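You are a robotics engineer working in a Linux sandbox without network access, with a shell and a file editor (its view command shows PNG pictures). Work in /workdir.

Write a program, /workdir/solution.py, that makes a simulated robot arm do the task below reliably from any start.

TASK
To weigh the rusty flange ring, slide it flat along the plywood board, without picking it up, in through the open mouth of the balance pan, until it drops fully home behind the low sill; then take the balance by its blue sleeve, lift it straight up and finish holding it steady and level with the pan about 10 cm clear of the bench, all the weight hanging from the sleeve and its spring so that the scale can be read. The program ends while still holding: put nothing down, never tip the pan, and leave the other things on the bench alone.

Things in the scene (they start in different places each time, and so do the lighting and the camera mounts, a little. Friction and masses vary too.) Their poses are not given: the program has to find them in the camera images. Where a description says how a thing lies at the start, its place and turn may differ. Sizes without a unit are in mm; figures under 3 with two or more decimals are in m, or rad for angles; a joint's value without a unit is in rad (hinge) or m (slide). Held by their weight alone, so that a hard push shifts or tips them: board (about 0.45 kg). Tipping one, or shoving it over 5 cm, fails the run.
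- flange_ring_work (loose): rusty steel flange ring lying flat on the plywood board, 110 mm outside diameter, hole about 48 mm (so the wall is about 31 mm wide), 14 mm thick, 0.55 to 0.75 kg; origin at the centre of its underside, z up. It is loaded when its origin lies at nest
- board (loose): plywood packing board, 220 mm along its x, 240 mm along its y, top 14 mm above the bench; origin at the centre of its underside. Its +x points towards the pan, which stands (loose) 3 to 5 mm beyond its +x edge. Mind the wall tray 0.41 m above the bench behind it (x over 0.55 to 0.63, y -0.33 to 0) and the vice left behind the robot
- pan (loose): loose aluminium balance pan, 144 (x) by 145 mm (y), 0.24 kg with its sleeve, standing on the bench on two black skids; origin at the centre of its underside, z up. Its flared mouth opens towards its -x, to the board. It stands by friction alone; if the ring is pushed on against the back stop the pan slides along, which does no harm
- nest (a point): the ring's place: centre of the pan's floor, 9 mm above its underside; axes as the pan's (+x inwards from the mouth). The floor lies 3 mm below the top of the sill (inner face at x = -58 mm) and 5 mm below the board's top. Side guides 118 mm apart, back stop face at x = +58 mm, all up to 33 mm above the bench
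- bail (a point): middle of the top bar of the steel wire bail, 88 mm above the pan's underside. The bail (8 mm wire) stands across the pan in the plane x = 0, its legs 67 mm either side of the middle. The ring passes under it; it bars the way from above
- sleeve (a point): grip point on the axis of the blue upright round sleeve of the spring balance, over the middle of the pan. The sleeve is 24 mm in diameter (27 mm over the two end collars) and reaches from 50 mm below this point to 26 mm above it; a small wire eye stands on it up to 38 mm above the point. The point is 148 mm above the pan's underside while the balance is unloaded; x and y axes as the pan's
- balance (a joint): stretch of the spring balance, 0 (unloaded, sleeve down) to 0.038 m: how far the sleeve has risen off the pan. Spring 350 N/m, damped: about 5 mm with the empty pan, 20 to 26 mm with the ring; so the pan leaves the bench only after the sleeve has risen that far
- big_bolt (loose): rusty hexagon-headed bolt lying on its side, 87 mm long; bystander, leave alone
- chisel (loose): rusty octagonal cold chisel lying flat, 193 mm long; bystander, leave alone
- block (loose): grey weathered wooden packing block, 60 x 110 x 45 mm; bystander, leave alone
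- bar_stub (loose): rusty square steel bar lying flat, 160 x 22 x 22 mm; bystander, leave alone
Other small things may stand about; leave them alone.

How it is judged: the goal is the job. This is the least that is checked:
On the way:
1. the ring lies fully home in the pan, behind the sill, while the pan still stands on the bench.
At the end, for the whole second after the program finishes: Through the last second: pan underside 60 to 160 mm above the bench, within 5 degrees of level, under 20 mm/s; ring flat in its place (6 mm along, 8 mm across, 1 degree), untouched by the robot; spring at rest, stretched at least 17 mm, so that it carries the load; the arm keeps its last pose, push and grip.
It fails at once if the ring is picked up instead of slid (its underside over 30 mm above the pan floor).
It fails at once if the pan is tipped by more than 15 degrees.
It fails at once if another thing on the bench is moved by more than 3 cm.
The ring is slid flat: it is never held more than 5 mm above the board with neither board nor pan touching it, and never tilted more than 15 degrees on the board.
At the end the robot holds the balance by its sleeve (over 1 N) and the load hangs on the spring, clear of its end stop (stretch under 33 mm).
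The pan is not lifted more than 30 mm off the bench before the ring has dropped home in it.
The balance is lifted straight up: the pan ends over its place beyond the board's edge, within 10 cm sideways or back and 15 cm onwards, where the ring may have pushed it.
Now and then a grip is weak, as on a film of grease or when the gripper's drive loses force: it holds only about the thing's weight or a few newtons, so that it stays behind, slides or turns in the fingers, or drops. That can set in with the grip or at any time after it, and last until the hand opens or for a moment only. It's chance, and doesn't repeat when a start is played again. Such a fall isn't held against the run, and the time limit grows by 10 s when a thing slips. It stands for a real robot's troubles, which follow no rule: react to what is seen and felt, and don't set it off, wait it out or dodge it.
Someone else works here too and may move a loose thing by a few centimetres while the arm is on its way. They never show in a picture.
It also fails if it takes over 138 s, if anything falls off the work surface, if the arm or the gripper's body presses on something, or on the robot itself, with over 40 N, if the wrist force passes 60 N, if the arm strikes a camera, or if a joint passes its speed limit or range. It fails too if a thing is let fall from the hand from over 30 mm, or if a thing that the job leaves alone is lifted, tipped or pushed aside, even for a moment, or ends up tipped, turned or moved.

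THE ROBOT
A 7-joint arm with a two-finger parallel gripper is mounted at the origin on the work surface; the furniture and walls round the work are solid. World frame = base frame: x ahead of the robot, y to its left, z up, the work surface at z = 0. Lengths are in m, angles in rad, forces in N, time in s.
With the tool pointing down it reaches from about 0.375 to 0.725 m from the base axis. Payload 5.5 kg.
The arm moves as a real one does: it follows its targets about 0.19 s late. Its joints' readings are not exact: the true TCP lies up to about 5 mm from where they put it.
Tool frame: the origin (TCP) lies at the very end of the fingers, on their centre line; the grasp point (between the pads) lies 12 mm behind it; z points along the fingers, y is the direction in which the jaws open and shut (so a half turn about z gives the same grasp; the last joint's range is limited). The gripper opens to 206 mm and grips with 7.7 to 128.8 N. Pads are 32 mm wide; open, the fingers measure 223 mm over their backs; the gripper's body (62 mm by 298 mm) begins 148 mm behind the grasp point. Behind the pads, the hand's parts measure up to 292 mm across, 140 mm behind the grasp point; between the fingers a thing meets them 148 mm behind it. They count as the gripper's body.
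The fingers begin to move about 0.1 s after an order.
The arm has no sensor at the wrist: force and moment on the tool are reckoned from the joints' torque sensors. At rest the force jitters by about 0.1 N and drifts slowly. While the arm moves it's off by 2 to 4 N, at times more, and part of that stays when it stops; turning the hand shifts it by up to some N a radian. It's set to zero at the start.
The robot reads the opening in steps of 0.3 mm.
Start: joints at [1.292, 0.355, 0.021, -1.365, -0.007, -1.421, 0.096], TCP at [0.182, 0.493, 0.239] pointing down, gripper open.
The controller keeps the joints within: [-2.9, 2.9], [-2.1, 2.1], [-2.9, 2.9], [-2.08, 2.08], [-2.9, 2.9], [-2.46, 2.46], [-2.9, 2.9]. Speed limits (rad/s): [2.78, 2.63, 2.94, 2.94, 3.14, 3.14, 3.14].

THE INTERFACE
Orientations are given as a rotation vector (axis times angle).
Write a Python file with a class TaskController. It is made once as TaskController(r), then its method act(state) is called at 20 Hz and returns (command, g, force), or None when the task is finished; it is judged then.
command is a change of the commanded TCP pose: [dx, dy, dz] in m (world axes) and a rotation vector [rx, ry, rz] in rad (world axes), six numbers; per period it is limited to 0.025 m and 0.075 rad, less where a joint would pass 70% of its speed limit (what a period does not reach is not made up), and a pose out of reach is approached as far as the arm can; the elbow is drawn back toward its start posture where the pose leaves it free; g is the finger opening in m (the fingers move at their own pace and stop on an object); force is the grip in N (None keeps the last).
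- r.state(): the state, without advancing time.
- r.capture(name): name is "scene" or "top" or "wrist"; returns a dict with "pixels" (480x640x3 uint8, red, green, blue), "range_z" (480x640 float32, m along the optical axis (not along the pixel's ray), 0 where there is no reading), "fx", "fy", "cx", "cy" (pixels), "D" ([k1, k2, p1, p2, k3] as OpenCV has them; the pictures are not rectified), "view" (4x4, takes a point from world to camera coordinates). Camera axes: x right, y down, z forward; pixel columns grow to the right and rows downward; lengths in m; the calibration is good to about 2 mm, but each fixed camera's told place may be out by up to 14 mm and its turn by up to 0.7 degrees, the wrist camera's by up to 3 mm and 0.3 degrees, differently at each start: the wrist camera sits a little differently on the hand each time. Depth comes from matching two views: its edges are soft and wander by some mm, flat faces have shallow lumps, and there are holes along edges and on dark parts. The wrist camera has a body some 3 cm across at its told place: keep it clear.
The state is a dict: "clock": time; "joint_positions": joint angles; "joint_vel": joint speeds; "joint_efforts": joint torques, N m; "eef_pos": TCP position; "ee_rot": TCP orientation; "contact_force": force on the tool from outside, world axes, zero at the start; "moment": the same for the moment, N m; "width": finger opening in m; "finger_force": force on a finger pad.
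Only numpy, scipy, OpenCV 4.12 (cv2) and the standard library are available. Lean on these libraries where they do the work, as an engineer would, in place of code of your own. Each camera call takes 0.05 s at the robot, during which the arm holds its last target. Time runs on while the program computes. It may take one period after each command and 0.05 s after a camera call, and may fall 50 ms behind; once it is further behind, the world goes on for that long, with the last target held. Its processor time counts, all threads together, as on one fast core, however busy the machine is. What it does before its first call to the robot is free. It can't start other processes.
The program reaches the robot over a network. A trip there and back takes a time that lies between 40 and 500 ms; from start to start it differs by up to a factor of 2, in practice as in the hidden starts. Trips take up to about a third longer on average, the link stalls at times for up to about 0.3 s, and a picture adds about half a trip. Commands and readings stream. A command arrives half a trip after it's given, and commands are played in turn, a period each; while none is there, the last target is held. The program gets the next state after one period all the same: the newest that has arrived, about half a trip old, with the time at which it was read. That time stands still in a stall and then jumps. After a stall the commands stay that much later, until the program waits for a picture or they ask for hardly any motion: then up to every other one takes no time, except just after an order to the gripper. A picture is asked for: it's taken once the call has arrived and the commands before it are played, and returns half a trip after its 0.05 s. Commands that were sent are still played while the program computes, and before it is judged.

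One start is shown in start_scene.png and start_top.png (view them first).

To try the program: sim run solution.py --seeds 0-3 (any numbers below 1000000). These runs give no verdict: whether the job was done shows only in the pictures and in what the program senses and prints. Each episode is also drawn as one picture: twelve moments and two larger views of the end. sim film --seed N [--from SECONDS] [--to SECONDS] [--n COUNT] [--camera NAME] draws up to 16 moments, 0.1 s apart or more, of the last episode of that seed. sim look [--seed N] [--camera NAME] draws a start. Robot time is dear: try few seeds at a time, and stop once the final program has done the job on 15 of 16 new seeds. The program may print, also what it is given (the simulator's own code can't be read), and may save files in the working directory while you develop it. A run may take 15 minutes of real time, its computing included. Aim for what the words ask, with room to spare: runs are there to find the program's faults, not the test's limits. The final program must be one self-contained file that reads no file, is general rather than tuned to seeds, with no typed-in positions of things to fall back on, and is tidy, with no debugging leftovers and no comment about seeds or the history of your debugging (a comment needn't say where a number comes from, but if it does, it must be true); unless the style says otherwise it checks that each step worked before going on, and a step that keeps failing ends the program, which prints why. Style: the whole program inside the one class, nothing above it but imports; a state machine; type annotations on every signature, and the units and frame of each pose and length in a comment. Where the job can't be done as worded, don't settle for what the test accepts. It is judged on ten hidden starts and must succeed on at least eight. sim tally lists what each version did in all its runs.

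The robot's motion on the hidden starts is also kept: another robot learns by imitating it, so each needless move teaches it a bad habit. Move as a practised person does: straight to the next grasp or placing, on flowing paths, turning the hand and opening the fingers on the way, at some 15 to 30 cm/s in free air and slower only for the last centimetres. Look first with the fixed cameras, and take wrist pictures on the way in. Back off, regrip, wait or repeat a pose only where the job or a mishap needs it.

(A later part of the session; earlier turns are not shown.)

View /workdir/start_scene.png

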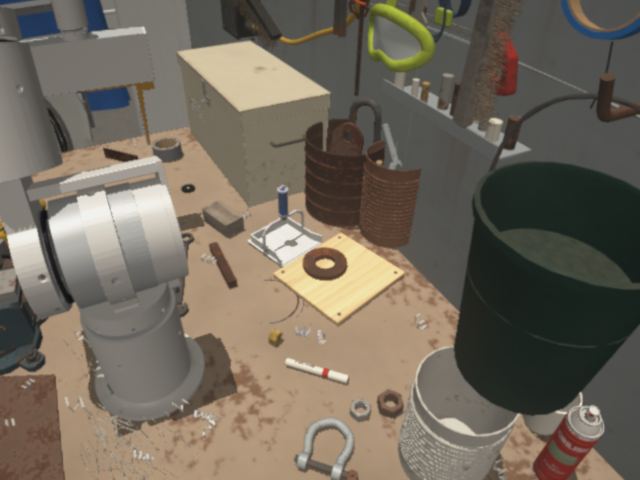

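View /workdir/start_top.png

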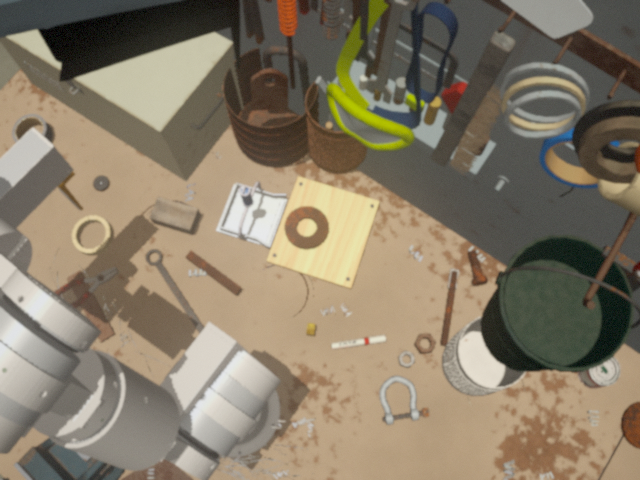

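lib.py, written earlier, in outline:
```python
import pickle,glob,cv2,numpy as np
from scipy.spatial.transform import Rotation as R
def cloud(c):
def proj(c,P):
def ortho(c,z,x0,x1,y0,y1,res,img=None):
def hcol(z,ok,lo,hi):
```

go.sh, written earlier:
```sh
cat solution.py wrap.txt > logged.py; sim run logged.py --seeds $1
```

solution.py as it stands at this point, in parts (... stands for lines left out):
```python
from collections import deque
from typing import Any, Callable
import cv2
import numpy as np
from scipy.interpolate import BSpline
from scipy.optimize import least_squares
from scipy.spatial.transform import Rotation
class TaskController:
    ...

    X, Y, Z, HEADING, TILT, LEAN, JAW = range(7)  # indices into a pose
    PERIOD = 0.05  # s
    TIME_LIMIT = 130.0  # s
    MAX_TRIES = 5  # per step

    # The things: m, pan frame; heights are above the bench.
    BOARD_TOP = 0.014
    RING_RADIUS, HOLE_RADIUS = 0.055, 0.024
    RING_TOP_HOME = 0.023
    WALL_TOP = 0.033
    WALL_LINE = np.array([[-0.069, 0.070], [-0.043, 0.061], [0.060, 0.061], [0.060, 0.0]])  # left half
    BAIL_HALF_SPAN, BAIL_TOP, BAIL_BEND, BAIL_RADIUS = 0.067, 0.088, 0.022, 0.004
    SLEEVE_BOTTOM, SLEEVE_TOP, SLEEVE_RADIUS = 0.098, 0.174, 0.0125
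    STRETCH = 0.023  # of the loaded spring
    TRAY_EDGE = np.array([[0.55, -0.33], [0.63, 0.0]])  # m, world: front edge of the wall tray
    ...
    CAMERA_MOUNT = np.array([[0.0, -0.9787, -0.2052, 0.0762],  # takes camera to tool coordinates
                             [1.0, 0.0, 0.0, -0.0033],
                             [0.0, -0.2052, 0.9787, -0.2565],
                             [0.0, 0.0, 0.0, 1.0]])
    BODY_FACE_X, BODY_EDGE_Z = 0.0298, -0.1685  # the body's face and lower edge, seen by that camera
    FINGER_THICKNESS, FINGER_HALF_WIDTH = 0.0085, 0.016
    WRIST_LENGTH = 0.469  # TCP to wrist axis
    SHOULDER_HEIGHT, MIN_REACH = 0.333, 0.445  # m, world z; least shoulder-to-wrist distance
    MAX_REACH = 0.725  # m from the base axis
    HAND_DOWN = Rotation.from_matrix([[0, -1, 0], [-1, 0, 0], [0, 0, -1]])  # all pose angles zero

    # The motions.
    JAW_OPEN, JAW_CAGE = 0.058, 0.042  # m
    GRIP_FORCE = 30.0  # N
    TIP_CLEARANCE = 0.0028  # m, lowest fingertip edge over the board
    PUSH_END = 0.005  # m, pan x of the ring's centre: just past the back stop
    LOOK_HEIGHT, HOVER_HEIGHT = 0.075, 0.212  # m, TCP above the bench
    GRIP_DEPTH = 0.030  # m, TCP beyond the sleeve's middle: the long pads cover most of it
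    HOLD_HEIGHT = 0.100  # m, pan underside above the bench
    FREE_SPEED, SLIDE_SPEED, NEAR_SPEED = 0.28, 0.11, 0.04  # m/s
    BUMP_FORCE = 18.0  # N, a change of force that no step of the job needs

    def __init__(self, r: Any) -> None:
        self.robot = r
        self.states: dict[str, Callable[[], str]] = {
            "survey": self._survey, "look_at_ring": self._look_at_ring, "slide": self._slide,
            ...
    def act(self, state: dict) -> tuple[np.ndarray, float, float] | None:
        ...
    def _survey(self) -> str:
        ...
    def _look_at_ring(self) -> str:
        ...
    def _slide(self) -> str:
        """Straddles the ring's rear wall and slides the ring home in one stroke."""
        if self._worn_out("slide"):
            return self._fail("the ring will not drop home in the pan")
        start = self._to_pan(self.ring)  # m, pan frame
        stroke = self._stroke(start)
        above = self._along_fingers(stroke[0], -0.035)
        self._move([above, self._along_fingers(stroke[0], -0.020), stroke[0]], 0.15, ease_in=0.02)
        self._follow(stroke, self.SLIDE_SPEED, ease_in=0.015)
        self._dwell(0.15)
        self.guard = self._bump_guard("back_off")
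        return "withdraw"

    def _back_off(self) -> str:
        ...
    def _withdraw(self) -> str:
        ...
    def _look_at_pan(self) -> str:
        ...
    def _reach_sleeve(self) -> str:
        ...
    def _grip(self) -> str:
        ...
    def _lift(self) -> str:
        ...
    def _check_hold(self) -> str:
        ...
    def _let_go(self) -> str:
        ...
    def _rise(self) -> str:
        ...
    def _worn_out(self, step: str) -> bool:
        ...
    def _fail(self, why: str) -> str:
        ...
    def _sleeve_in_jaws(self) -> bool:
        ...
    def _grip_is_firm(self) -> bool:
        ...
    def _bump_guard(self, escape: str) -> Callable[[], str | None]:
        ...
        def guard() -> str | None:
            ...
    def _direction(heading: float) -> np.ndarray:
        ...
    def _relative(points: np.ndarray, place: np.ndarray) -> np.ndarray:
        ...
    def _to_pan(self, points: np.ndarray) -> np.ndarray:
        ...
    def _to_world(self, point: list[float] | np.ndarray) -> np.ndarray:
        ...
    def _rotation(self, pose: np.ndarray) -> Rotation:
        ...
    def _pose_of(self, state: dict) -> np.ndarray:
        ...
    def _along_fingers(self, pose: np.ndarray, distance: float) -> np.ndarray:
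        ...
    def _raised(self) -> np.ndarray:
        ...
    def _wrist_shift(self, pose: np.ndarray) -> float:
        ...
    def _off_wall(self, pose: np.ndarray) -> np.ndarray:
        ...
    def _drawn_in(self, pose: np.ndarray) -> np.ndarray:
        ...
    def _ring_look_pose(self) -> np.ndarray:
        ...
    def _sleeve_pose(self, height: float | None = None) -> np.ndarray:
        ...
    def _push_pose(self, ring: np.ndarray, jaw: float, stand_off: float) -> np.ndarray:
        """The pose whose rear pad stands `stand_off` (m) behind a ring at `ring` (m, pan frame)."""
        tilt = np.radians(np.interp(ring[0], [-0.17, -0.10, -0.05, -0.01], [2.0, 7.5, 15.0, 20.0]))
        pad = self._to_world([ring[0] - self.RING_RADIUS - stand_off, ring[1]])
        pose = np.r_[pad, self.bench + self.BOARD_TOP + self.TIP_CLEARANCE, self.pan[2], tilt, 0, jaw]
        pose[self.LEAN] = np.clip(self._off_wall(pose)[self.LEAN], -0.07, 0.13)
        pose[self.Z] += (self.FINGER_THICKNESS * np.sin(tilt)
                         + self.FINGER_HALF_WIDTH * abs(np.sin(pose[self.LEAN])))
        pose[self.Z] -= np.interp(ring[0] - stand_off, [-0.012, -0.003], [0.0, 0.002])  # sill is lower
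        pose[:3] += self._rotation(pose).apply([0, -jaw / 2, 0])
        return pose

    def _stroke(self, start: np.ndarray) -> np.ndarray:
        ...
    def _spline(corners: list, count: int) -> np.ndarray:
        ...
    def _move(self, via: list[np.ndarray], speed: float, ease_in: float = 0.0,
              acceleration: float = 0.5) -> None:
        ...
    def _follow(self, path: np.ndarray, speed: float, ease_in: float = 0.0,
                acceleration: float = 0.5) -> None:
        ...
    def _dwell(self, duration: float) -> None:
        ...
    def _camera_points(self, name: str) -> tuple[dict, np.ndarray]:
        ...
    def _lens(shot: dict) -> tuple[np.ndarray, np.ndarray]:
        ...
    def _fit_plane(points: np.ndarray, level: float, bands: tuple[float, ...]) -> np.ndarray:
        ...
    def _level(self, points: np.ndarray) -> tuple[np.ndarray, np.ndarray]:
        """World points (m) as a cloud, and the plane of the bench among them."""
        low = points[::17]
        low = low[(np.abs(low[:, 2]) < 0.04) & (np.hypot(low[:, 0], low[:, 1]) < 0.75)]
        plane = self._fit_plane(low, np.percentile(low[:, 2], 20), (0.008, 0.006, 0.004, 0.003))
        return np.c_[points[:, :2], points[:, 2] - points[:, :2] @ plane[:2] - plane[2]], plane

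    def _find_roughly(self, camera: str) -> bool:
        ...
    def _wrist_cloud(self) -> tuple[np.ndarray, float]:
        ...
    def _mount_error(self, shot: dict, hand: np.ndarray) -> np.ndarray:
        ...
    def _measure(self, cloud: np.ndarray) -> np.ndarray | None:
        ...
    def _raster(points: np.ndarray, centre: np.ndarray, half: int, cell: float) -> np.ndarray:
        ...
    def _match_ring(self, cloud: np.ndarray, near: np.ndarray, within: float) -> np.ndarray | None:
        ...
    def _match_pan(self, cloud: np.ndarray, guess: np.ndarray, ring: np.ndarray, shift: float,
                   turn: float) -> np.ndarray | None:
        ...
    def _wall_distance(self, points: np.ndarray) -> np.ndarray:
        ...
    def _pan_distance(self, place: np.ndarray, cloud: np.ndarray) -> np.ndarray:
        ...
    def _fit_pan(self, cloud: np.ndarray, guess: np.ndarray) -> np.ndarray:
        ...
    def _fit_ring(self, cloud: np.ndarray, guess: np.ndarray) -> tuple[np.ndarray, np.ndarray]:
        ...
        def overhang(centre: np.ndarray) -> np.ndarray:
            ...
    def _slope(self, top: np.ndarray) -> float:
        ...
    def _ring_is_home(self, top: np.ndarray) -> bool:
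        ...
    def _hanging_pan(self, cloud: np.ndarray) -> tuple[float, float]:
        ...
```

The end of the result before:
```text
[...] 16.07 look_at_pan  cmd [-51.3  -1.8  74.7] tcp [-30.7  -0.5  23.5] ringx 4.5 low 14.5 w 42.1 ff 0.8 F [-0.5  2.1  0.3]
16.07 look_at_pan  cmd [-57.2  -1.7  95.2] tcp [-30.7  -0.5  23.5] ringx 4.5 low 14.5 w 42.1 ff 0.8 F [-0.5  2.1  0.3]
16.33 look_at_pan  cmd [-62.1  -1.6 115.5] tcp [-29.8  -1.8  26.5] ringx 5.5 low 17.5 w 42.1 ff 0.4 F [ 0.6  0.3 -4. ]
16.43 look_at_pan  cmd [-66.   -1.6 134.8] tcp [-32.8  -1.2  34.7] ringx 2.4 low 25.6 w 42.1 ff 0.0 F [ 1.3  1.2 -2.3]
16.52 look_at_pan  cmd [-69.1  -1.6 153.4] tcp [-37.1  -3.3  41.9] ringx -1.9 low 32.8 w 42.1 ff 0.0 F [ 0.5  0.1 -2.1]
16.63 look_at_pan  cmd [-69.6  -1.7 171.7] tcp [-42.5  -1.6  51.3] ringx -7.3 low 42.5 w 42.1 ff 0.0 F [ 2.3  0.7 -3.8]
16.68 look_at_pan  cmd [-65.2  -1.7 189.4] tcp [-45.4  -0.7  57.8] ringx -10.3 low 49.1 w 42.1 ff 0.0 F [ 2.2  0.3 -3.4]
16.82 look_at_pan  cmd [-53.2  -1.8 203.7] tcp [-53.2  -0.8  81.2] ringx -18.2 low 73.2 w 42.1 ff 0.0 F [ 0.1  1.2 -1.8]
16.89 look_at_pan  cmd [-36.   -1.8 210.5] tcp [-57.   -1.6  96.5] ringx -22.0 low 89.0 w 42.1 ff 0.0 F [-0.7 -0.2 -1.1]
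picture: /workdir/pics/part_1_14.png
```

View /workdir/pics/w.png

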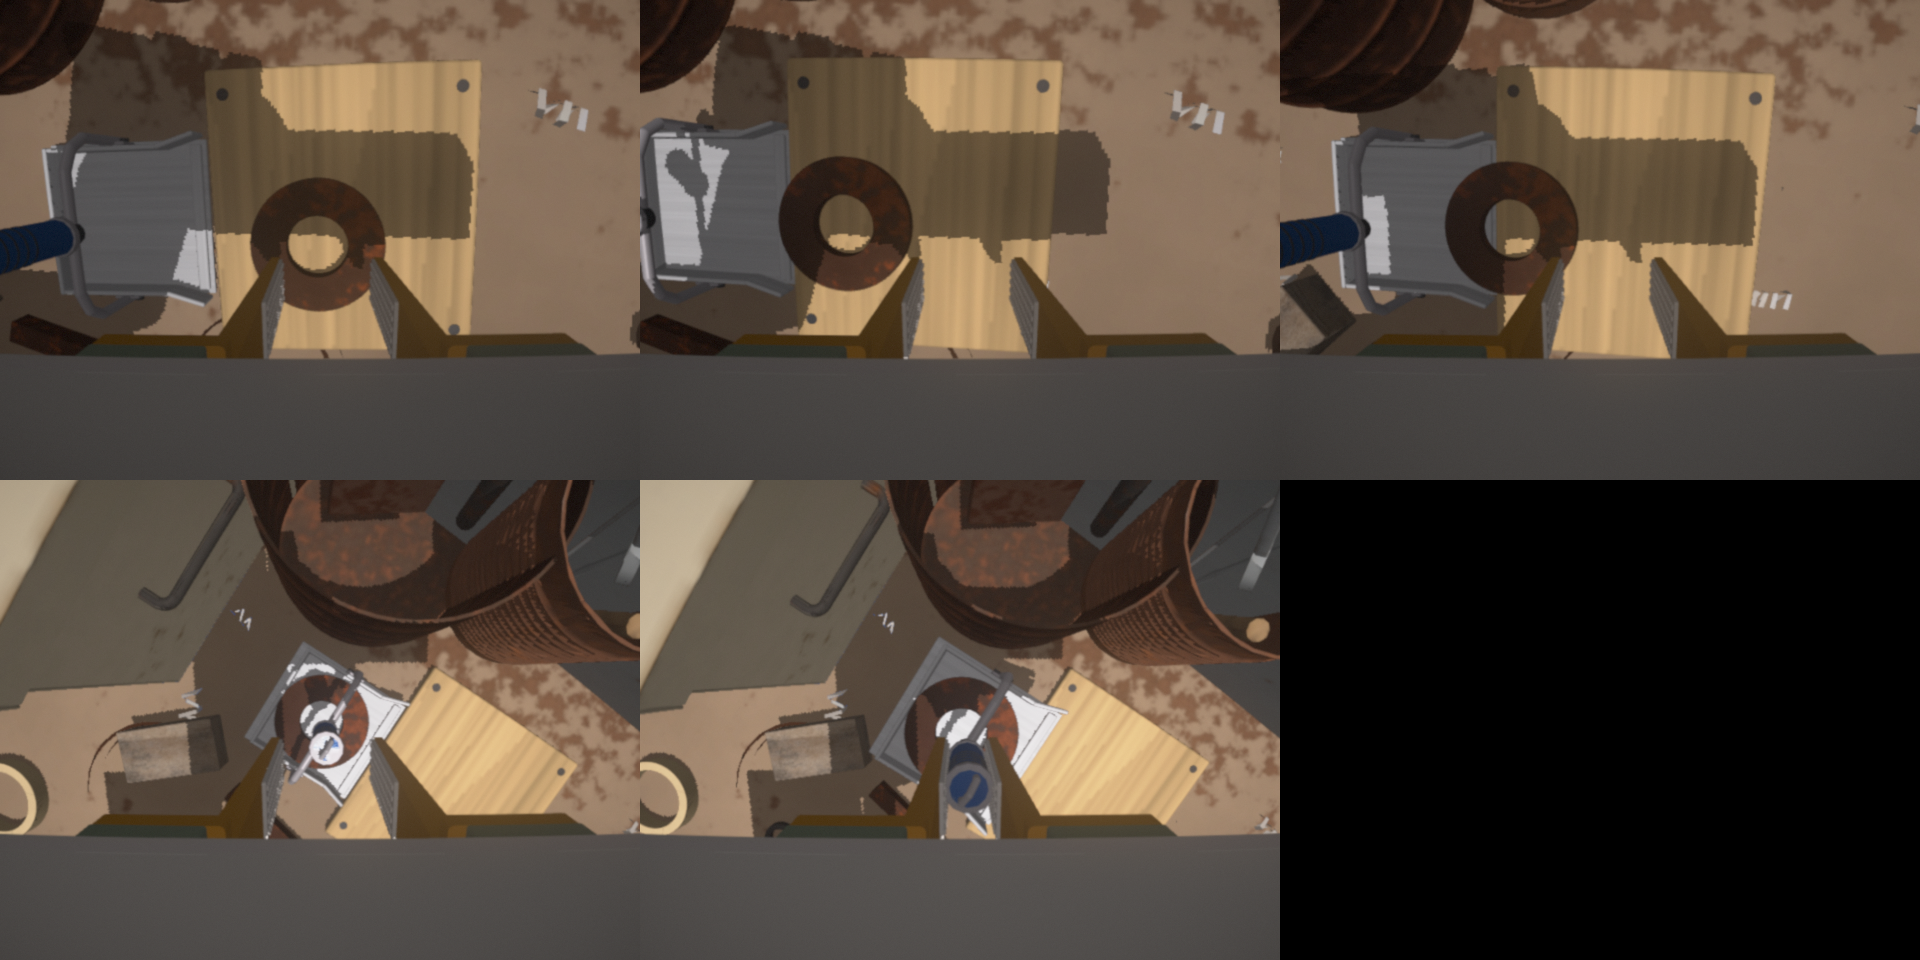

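```bash
cd /workdir; cat > zerr.py <<'E'
from lib import *
import sys,solution
t=solution.TaskController(None)
fs=sys.argv[1:]
for f in fs:
    log,pics=pickle.load(open(f,'rb')); idx=[i for i,l in enumerate(log) if l['mode']=='withdraw']
    if not idx: continue
    j=idx[0]
    while j+1<len(log) and log[j+1]['mode']=='withdraw': j+=1
    t.pan=log[j]['pan']; b=log[j]['bench']
    def low(p,r,w): return min((p+r.apply([x,w/2+.0085,0]))[2] for x in(-.016,.016))-b
    def rx(p,r,w): return t._to_pan((p+r.apply([0,w/2,0]))[:2])[0]+.055
    C=np.array([[rx(l['pose'][:3],t._rotation(l['pose']),l['pose'][6]),low(l['pose'][:3],t._rotation(l['pose']),l['pose'][6])] for l in log[idx[0]:j+1]]); k=np.argmax(C[:,1]<C[:,1].min()+.004); 
    k=np.argmin(C[:,0]-1e-3*np.arange(len(C))*0+ (C[:,1]>.0215)*1); C=C[k:]
    A=np.array([[rx(l['eef_pos'],R.from_rotvec(l['ee_rot']),l['width']),low(l['eef_pos'],R.from_rotvec(l['ee_rot']),l['width']),l['finger_force'],l['contact_force'][2]] for l in log[idx[0]+k+10:j+14]])
    A=A[(A[:,1]<.023)&(A[:,0]>C[0,0]+.003)&(A[:,0]<.004)]
    e=(A[:,1]-np.interp(A[:,0],C[:,0],C[:,1]))*1e3
    print(f[5:],'minlow %.1f ff %.1f |'%(A[A[:,0]<-.015,1].min()*1e3,A[:,2].max()),' '.join('%4.1f'%v for v in e[::2]))
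E
python3 zerr.py logs/22300* logs/224* logs/226*
cat > jerr.py <<'E'
from lib import *
import sys
log,pics=pickle.load(open(sys.argv[1],'rb'))
for l in log:
    if float(sys.argv[2])<l['clock']<float(sys.argv[3]): print('%.2f'%l['clock'],l['joint_vel'].round(3),'%.1f'%(l['eef_pos'][2]*1e3))
E
python3 jerr.py logs/22642_2079.pkl 14.4 16.1
```

```text
22300_1763.pkl minlow 14.7 ff 1.9 |  0.6  0.2 -0.4 -1.5 -1.1 -0.3  0.1  0.3  0.3  0.2  0.3  0.3  0.3  0.3  0.2  0.2  0.4  0.7  1.1  1.7  1.9  1.8
22410_1928.pkl minlow 14.2 ff 3.3 |  0.6 -0.5 -2.0 -2.6 -2.0 -1.0 -0.2  0.2  0.4  0.1  0.0  0.1  0.3  0.4  0.7  1.0  1.5  2.1  1.9  1.9  1.7  1.3
22416_1930.pkl minlow 15.1 ff 4.3 |  0.5  0.3  0.0 -1.1 -1.6 -1.7 -1.4 -0.8 -0.2  0.2  0.2 -0.1 -0.4 -0.5 -0.4 -0.2  0.0  0.3  0.8  1.4  1.7  1.9  2.0  1.8  1.4
22440_1924.pkl minlow 15.4 ff 4.0 |  0.3 -0.4 -0.9 -1.3 -1.4 -1.1 -0.6 -0.1  0.1 -0.1 -0.2 -0.1  0.1  0.3  0.5  0.6  0.9  1.0  1.3  1.6  2.0  1.9  1.3
22453_1927.pkl minlow 14.7 ff 8.5 | -0.0 -2.1 -1.7 -1.5 -0.8  0.0  0.3  0.2  0.1 -0.1 -0.1 -0.2 -0.3 -0.3 -0.0  0.4  1.2  1.9  2.5  2.7  1.9  1.2  0.6
22475_1958.pkl minlow 15.3 ff 3.8 |  0.1 -0.6 -0.1  0.2 -0.2 -1.4 -1.5 -1.1 -0.2  0.1  0.4  0.4  0.4  0.3  0.1  0.2  0.4  0.5  0.7  1.2  1.1  0.9
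22604_2049.pkl minlow 15.7 ff 2.4 |  0.7  0.6 -0.5 -1.1 -1.1 -0.9 -0.4  0.0  0.3  0.4  0.4  0.4  0.4  0.4  0.4  0.1 -0.5 -0.6 -0.5 -0.2  0.1  0.5  1.2  2.0  2.4  2.5  2.0  1.3  0.9
22605_2044.pkl minlow 14.7 ff 1.7 |  0.7  0.6  0.3 -0.3 -0.6 -0.1 -0.5 -1.0 -2.1 -1.8 -0.8 -0.0  0.5  0.4  0.4  0.4  0.5  1.0  1.6  1.7  1.8  1.9  1.6  1.2
22606_2047.pkl minlow 15.0 ff 2.0 |  0.5  0.3 -0.4 -1.6 -1.7 -0.8 -0.0  0.2  0.4  0.2  0.1  0.1  0.3  0.5  0.5  0.2  0.2  0.4  1.0  1.4  1.9  1.9  1.8  1.1
22607_2050.pkl minlow 15.0 ff 4.8 |  0.4 -0.3 -1.3 -1.7 -1.7 -1.4 -0.6 -0.0  0.3  0.4  0.3  0.2  0.2  0.2  0.2  0.2  0.2  0.8  1.4  2.2  2.3  1.4  0.7
22636_2082.pkl minlow 15.2 ff 4.0 |  0.3 -0.0 -1.5 -1.5 -0.9 -0.2  0.4  0.5  0.4  0.3  0.3  0.2 -0.2 -0.7 -0.5 -0.3 -0.2 -0.2  0.7  1.2  1.6  1.5  1.8  2.0  2.1
22642_2079.pkl minlow 14.9 ff 9.0 |  0.3 -0.5 -0.5 -0.6 -1.7 -1.8 -1.8 -1.9 -1.9 -1.8 -0.3
14.41 [ 0.002  0.051  0.014 -0.023  0.015  0.076 -0.013] 26.5
14.46 [-0.001  0.046  0.015 -0.022  0.014  0.072 -0.012] 25.0
14.53 [-0.     0.033  0.012 -0.02   0.01   0.053 -0.012] 23.2
14.58 [-0.008  0.021  0.012 -0.014  0.018  0.056 -0.024] 22.3
14.62 [-0.018  0.012  0.021 -0.008  0.043  0.069 -0.047] 21.9
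14.68 [-0.048  0.005  0.044 -0.003  0.085  0.08  -0.086] 21.6
14.72 [-0.081  0.001  0.071 -0.004  0.128  0.076 -0.122] 21.5
14.77 [-0.118 -0.001  0.1   -0.008  0.168  0.059 -0.157] 21.3
14.83 [-0.154  0.001  0.138 -0.006  0.219  0.042 -0.186] 21.1
14.87 [-0.165 -0.     0.146 -0.01   0.227  0.032 -0.199] 21.0
14.90 [-0.171 -0.002  0.152 -0.012  0.237  0.023 -0.206] 20.8
14.95 [-0.173  0.001  0.155 -0.012  0.243  0.014 -0.215] 20.7
15.01 [-0.172  0.002  0.152 -0.015  0.253  0.006 -0.218] 20.6
15.08 [-0.162 -0.012  0.145 -0.015  0.251  0.003 -0.211] 20.9
15.13 [-0.147 -0.015  0.144 -0.016  0.247  0.005 -0.199] 21.4
15.18 [-0.132 -0.02   0.139 -0.013  0.244  0.005 -0.188] 21.9
15.22 [-0.119 -0.015  0.134 -0.012  0.233  0.005 -0.182] 22.7
15.28 [-0.11  -0.011  0.132 -0.007  0.235  0.008 -0.178] 23.4
15.32 [-0.106 -0.005  0.128 -0.007  0.234  0.008 -0.176] 24.0
15.36 [-0.105  0.001  0.127 -0.007  0.235  0.009 -0.177] 24.4
15.41 [-0.106 -0.     0.127 -0.008  0.233  0.009 -0.17 ] 24.9
15.48 [-0.089  0.     0.111 -0.007  0.198  0.01  -0.142] 25.8
15.52 [-0.074 -0.001  0.095 -0.008  0.169  0.018 -0.117] 26.1
15.55 [-0.051  0.001  0.074 -0.008  0.132  0.021 -0.074] 26.4
15.60 [-0.005 -0.001  0.045 -0.003  0.085  0.028 -0.029] 26.8
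15.66 [ 0.002  0.004  0.02  -0.001  0.046  0.033  0.001] 27.0
15.73 [0.043 0.017 0.001 0.001 0.021 0.034 0.033] 26.9
15.78 [ 0.074  0.025  0.002 -0.001  0.013  0.03   0.075] 26.4
15.80 [0.084 0.029 0.003 0.    0.013 0.027 0.074] 26.2
15.82 [ 0.093  0.032 -0.001 -0.002  0.011  0.025  0.075] 26.0
15.87 [ 0.103  0.034 -0.    -0.002  0.008  0.018  0.078] 25.2
15.93 [0.096 0.028 0.001 0.001 0.004 0.013 0.057] 24.2
15.98 [ 0.07   0.021 -0.001  0.008  0.004  0.008  0.037] 23.7
16.07 [0.033 0.011 0.001 0.02  0.004 0.002 0.013] 23.5
16.07 [0.033 0.011 0.001 0.02  0.004 0.002 0.013] 23.5
16.07 [0.033 0.011 0.001 0.02  0.004 0.002 0.013] 23.5
16.07 [0.033 0.011 0.001 0.02  0.004 0.002 0.013] 23.5
```

```bash
cd /workdir; cat > t4.py <<'E'
from lib import *
import sys,solution
class Fake:
    def capture(s,n): return s.c
ims=[]
for f in sys.argv[1:]:
    log,pics=pickle.load(open(f,'rb')); r=Fake(); t=solution.TaskController(r); t.pan=log[-1]['pan']
    for c in [c for c in pics if c['mode']=='look_at_pan'][-1:]+pics[-1:]:
        r.c=c; t.pose=c['pose']; cl,_=t._wrist_cloud(); h=0
        if c['mode']=='look_at_pan': t._measure(cl)
        else: h=t._hanging_pan(cl)[0]
        q=t._to_pan(cl[:,:2]); ims.append(scat(q[:,0],q[:,1],hcol(cl[:,2:]-h,np.ones((len(q),1),bool),.004,.028)[:,0],-.1,.08,-.09,.09,.0004,.02))
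        ims.append(scat(cl[:,0],cl[:,1],hcol(cl[:,2:],np.ones((len(q),1),bool),-.005,.005)[:,0],.2,.875,-.3,.375,.0015,.1))
ims=[cv2.resize(i,(450,450)) for i in ims]
cv2.imwrite('pics/f.png',np.vstack([np.hstack(ims[i:i+4]) for i in range(0,len(ims),4)]))
E
python3 t4.py logs/22642_2079.pkl logs/22605_2044.pkl logs/22636_2082.pkl
```

View /workdir/pics/f.png

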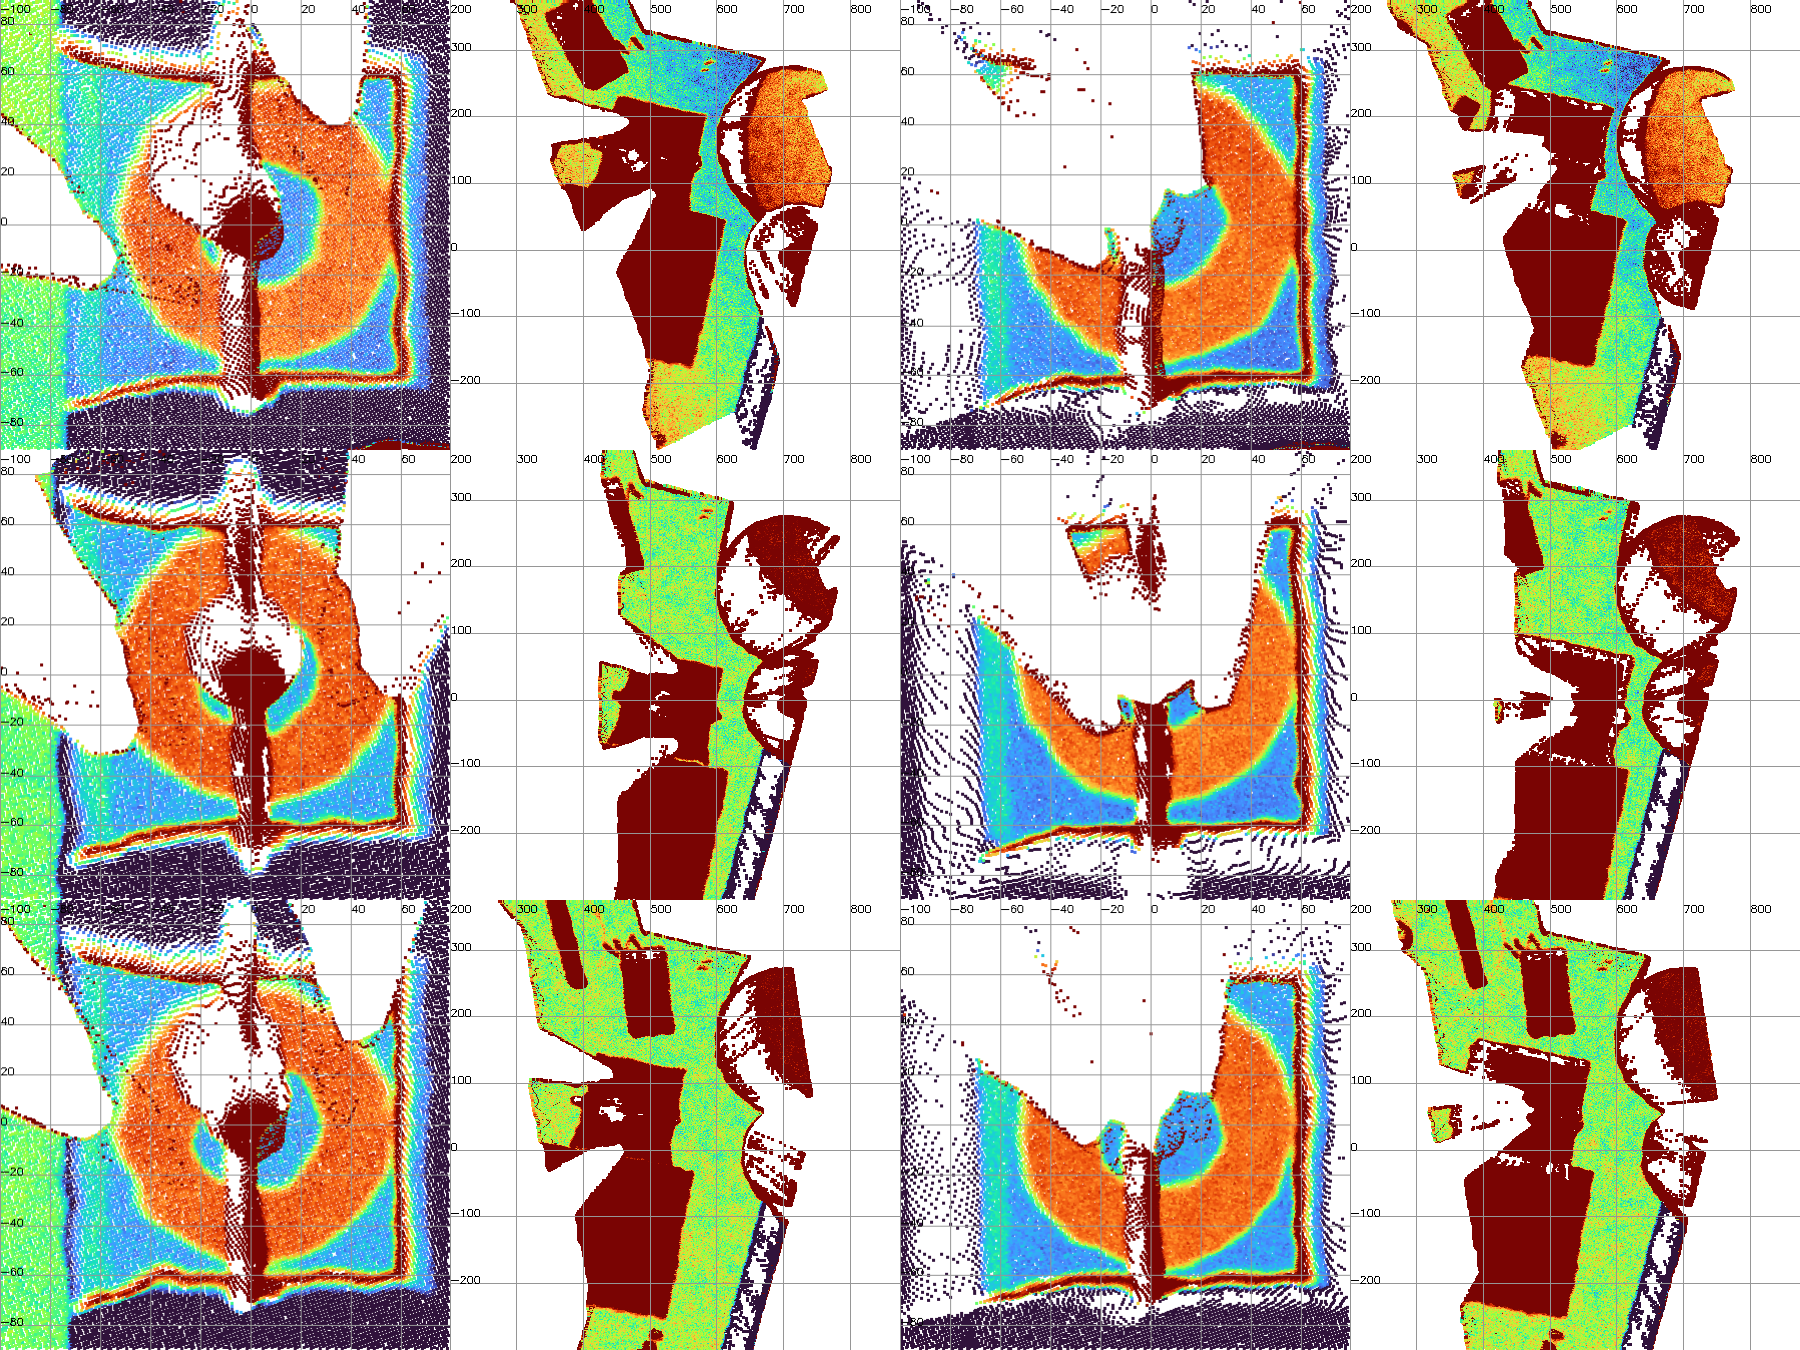

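```bash
cd /workdir; python3 - <<'E'
s=open('solution.py').read()
def rep(a,b):
    global s
    assert s.count(a)==1,a
    s=s.replace(a,b)
def between(a,b,new):
    global s
    i=s.index(a); j=s.index(b,i); s=s[:i]+new+s[j:]
rep("(0.008, 0.006, 0.004, 0.003))","(0.008, 0.005, 0.003) + (0.002,) * 4)")
rep("    TIP_CLEARANCE = 0.0028  # m, lowest fingertip edge over the board\n","")
rep("    PUSH_END =",'''    # Along the slide, by the pan x (m) of the ring's centre: the hand's tilt back (rad), its greatest
    # lean (rad), and the height above the bench (m) of the lowest fingertip edge. That edge rides
    # high enough for the arm's dips to miss the board, and sinks towards the end as the ring does.
    STROKE_TABLE = np.array([[-0.170, 0.020, 0.13, 0.0193],
                             [-0.105, 0.087, 0.13, 0.0193],
                             [-0.060, 0.210, 0.10, 0.0193],
                             [-0.015, 0.340, 0.06, 0.0177],
                             [-0.005, 0.350, 0.06, 0.0162]])
    PUSH_END =''')
between("        tilt = np.radians(np.interp(ring[0]","        pose[self.Z] += (self.FINGER",'''        key, *columns = self.STROKE_TABLE.T
        tilt, lean, tip = (np.interp(ring[0], key, column) for column in columns)
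        if stand_off > 0:
            tip = np.interp(ring[0] - stand_off, key, columns[2])
        pad = self._to_world([ring[0] - self.RING_RADIUS - stand_off, ring[1]])  # m, world
        pose = np.r_[pad, self.bench + tip, self.pan[2], tilt, 0, jaw]
        pose[self.LEAN] = np.clip(self._off_wall(pose)[self.LEAN], -0.06, lean)
''')
rep('''        tilt, lean, tip = (np.interp(ring[0], key, column) for column in columns)
        if stand_off > 0:
            tip = np.interp(ring[0] - stand_off, key, columns[2])
''','''        tilt, lean, tip = (np.interp(ring[0] - stand_off, key, column) for column in columns)
''')
rep("        pose[self.Z] -= np.interp(ring[0] - stand_off, [-0.012, -0.003], [0.0, 0.002])  # sill is lower\n","")
rep("    BOARD_TOP = 0.014\n","")
rep("0.28, 0.11, 0.04","0.28, 0.09, 0.04")
rep("self._follow(stroke, self.SLIDE_SPEED, ease_in=0.015)","self._follow(stroke, self.SLIDE_SPEED, ease_in=0.02, acceleration=0.25)")
open('solution.py','w').write(s)
E
OMP_NUM_THREADS=1 python3 clear.py | grep -v -e lift -e reach -e survey | head -18; sh go.sh 14-19 | tee out.txt; python3 zerr.py $(grep -o 'logs/.*pkl' out.txt)
```

```text
pan [0.485 0.17 ] 84 ring [ 0.432 -0.046] [-0.22, 0.03]
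   slide         env   78 arm    8 body   10 fing    8 q4 1.84 qd 0.23 lean  2.2 t 4.80
   withdraw      env   51 arm    9 body   22 fing    8 q4 1.79 qd 0.63 lean  3.4 t 1.80
pan [0.472 0.076] 76 ring [ 0.434 -0.097] [-0.177, -0.005]
   slide         env   89 arm   -9 body   10 fing    8 q4 1.83 qd 0.32 lean  1.3 t 4.15
   withdraw      env   33 arm  -13 body   22 fing    8 q4 1.82 qd 0.68 lean  2.9 t 1.80
pan [ 0.515 -0.035] 76 ring [ 0.499 -0.201] [-0.165, -0.025]
   slide         env   75 arm  -20 body   13 fing    8 q4 1.79 qd 0.28 lean  7.9 t 4.25
   withdraw      env   28 arm  -19 body   23 fing    8 q4 1.71 qd 0.98 lean 11.2 t 1.70
pan [0.52  0.025] 78 ring [ 0.478 -0.171] [-0.2, 0]
   slide         env   74 arm  -25 body   12 fing    8 q4 1.81 qd 0.24 lean  7.4 t 4.60
   withdraw      env   31 arm  -36 body   21 fing    8 q4 1.74 qd 0.82 lean 10.0 t 1.75
pan [0.42 0.1 ] 90 ring [ 0.45 -0.12] [-0.22, -0.03]
   slide         env  113 arm  -11 body   10 fing    8 q4 1.88 qd 0.23 lean  4.9 t 4.90
   withdraw      env   42 arm    0 body   22 fing    8 q4 1.86 qd 0.83 lean  0.5 t 1.70
pan [0.44  0.155] 84 ring [ 0.373 -0.009] [-0.17, 0.05]
   slide         env  112 arm   37 body   10 fing    8 q4 1.94 qd 0.26 lean  3.4 t 4.25
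   withdraw      env   50 arm   16 body   22 fing    8 q4 1.86 qd 0.63 lean  0.4 t 1.80
seed 14: ran (16.9 s, 0.32 s of it while the program computed)
  peaks (forces smoothed over 0.04 s; joint_speed as a share of its limit): {'wrist_N': 10.9, 'joint_speed': 0.2}
  printed:
      rough scene True [0.4638 0.092  1.4179] [ 0.42  -0.066]
      4.2 look_at_ring pan [0.4673 0.0842 1.4214] ring [ 0.4237 -0.078 ] rel [-166.8   18.9] bench -1.7 mount [-1.3  0.9  1.2] slope 0.12 top 28.7
      10.6 look_at_pan pan [0.4686 0.0822 1.4166] ring [0.4676 0.0862] rel [3.8 1.6] bench -2.6 mount [-1.3  1.1  1.2] slope 0.17 top 23.8
      hold: z 228.0 h 99.0 tilt 0.21 w 23.3 f 30.0 [-1.3  1.1  1.2]
    holding the balance, the pan 99 mm above the bench
      log /workdir/logs/22812_2260.pkl
seed 15: ran (19.42 s, 0.31 s of it while the program computed)
  peaks (forces smoothed over 0.04 s; joint_speed as a share of its limit): {'wrist_N': 13.52, 'joint_speed': 0.22}
  printed:
      rough scene True [0.4748 0.0589 1.3885] [ 0.444 -0.15 ]
      4.5 look_at_ring pan [0.4703 0.0668 1.3795] ring [ 0.4385 -0.1473] rel [-216.2   -9.4] bench 1.6 mount [ 1.1 -2.4 -1.2] slope 0.07 top 28.2
      11.9 look_at_pan pan [0.4699 0.0638 1.3645] ring [0.4682 0.0652] rel [1. 2.] bench 2.3 mount [ 1.2 -2.2 -1.2] slope 0.13 top 23.3
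      hold: z 233.1 h 100.6 tilt 0.02 w 23.3 f 30.0 [ 1.2 -2.2 -1.2]
    holding the balance, the pan 101 mm above the bench
      log /workdir/logs/22818_2263.pkl
seed 16: ran (18.17 s, 0.35 s of it while the program computed)
  peaks (forces smoothed over 0.04 s; joint_speed as a share of its limit): {'wrist_N': 10.31, 'joint_speed': 0.2}
  printed:
      rough scene True [0.4548 0.1211 1.4357] [ 0.489 -0.066]
      4.3 look_at_ring pan [0.4407 0.1145 1.4677] ring [ 0.4776 -0.0786] rel [-188.3  -56.5] bench -1.1 mount [-1.5  0.3  0.2] slope 0.03 top 28.6
      11.5 look_at_pan pan [0.4407 0.1137 1.4278] ring [0.4371 0.1165] rel [2.3 4. ] bench -1.4 mount [-1.5  0.4  0.2] slope 0.10 top 23.7
      hold: z 229.3 h 100.3 tilt 0.18 w 23.3 f 30.0 [-1.5  0.4  0.2]
    holding the balance, the pan 100 mm above the bench
      log /workdir/logs/22819_2264.pkl
seed 17: ran (17.76 s, 0.33 s of it while the program computed)
  peaks (forces smoothed over 0.04 s; joint_speed as a share of its limit): {'wrist_N': 10.64, 'joint_speed': 0.2}
  printed:
      rough scene True [0.4839 0.1304 1.517 ] [ 0.477 -0.102]
      4.0 look_at_ring pan [0.4753 0.1159 1.4959] ring [ 0.4704 -0.1165] rel [-232.   -12.6] bench -0.1 mount [ 1.9  0.4 -0.8] slope 0.06 top 28.5
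      11.5 look_at_pan pan [0.4754 0.1127 1.4747] ring [0.4761 0.1165] rel [ 3.8 -0.3] bench -0.1 mount [ 1.9  0.3 -0.8] slope 0.23 top 23.6
      hold: z 230.6 h 99.1 tilt 0.12 w 23.3 f 30.0 [ 1.9  0.3 -0.8]
    holding the balance, the pan 99 mm above the bench
      log /workdir/logs/22816_2269.pkl
seed 18: ran (18.79 s, 0.25 s of it while the program computed)
  peaks (forces smoothed over 0.04 s; joint_speed as a share of its limit): {'wrist_N': 10.38, 'joint_speed': 0.2}
  printed:
      rough scene True [0.4683 0.0817 1.3801] [ 0.456 -0.144]
      4.5 look_at_ring pan [0.4559 0.0934 1.3628] ring [ 0.446  -0.1424] rel [-232.8  -39. ] bench -0.2 mount [-1.6  1.1 -0.6] slope 0.06 top 28.5
      12.2 look_at_pan pan [0.4557 0.0918 1.3356] ring [0.4535 0.0956] rel [3.2 3. ] bench -0.3 mount [-1.5  1.1 -0.8] slope 0.19 top 23.4
      hold: z 230.2 h 99.9 tilt 0.09 w 23.3 f 30.0 [-1.5  1.1 -0.8]
    holding the balance, the pan 100 mm above the bench
      log /workdir/logs/22844_2295.pkl
seed 19: ran (17.67 s, 0.23 s of it while the program computed)
  peaks (forces smoothed over 0.04 s; joint_speed as a share of its limit): {'wrist_N': 10.27, 'joint_speed': 0.25}
  printed:
      rough scene True [0.4581 0.0746 1.5942] [ 0.447 -0.12 ]
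      4.2 look_at_ring pan [0.4682 0.0659 1.5622] ring [ 0.4618 -0.1284] rel [-194.4    4.8] bench 1.7 mount [-0.2 -0.9  0.6] slope 0.10 top 28.2
      11.2 look_at_pan pan [0.4683 0.0656 1.5596] ring [0.4663 0.0675] rel [1.8 2. ] bench 2.6 mount [-0.2 -0.8  0.6] slope 0.13 top 23.3
      hold: z 233.2 h 98.9 tilt 0.16 w 23.3 f 30.0 [-0.2 -0.8  0.6]
    holding the balance, the pan 99 mm above the bench
      log /workdir/logs/22846_2303.pkl
seed 14 drawn, picture: /workdir/pics/film_28_14.png
seed 15 drawn, picture: /workdir/pics/film_28_15.png
seed 16 drawn, picture: /workdir/pics/film_28_16.png
seed 17 drawn, picture: /workdir/pics/film_28_17.png
seed 18 drawn, picture: /workdir/pics/film_28_18.png
seed 19 drawn, picture: /workdir/pics/film_28_19.png
6 run
22812_2260.pkl minlow 17.5 ff 2.0 |  0.2 -0.5 -0.4 -0.1 -0.7 -1.6 -1.7 -1.4 -0.4 -0.1  0.2  0.3  0.3  0.3  0.4  0.7  0.9  1.2  1.1  1.1  1.2  1.7  2.1  2.1  1.6  1.0  0.7
22818_2263.pkl minlow 17.9 ff 6.5 |  0.2 -0.6 -1.2 -1.3 -0.8 -0.2  0.3  0.6  0.5  0.5  0.5  0.4  0.4  0.2  0.0 -0.0 -0.0 -0.2  0.1  0.2  0.3  0.5  0.8  1.4  2.0  2.2  2.2  2.2  2.1  1.9  1.7
22819_2264.pkl minlow 17.8 ff 3.5 |  0.6  0.6  0.5  0.5  0.4  0.1 -0.3 -1.0 -1.5 -0.9 -0.7  0.1  0.4  0.4  0.4  0.2  0.1  0.1  0.1  0.1  0.0  0.1  0.4  0.7  1.7  2.4  2.3  1.6  1.1  0.8  0.7  0.5
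22816_2269.pkl minlow 17.8 ff 2.0 |  0.2  0.2  0.3 -0.1 -0.8 -1.1 -1.5 -1.2 -0.6  0.1  0.9  0.6  0.2 -0.1 -0.4 -0.2 -0.1  0.0  0.2  0.3  0.4  0.3  0.4  0.8  1.2  1.3  1.1  1.2  1.6  2.0  2.2  2.0  1.1  0.7
22844_2295.pkl minlow 18.1 ff 3.9 |  0.3 -0.1 -0.6 -1.1 -1.2 -1.2 -1.2 -1.2 -1.2 -1.2 -1.1 -0.9 -0.1  0.3  0.4  0.3  0.3  0.2  0.2  0.2  0.3  0.3  0.3  0.4  0.4  0.4  0.6  1.0  1.6  2.3  1.7  0.9  0.4  0.3  0.3
22846_2303.pkl minlow 17.6 ff 1.8 |  0.4  0.3  0.2 -0.5 -1.6 -1.7 -1.0 -0.1  0.3  0.4  0.3  0.3  0.0 -0.2 -0.5 -0.6 -0.4 -0.1  0.2  1.4  2.9  2.6  1.8  0.7  0.1  0.3  1.1  1.2  0.2 -1.1
```

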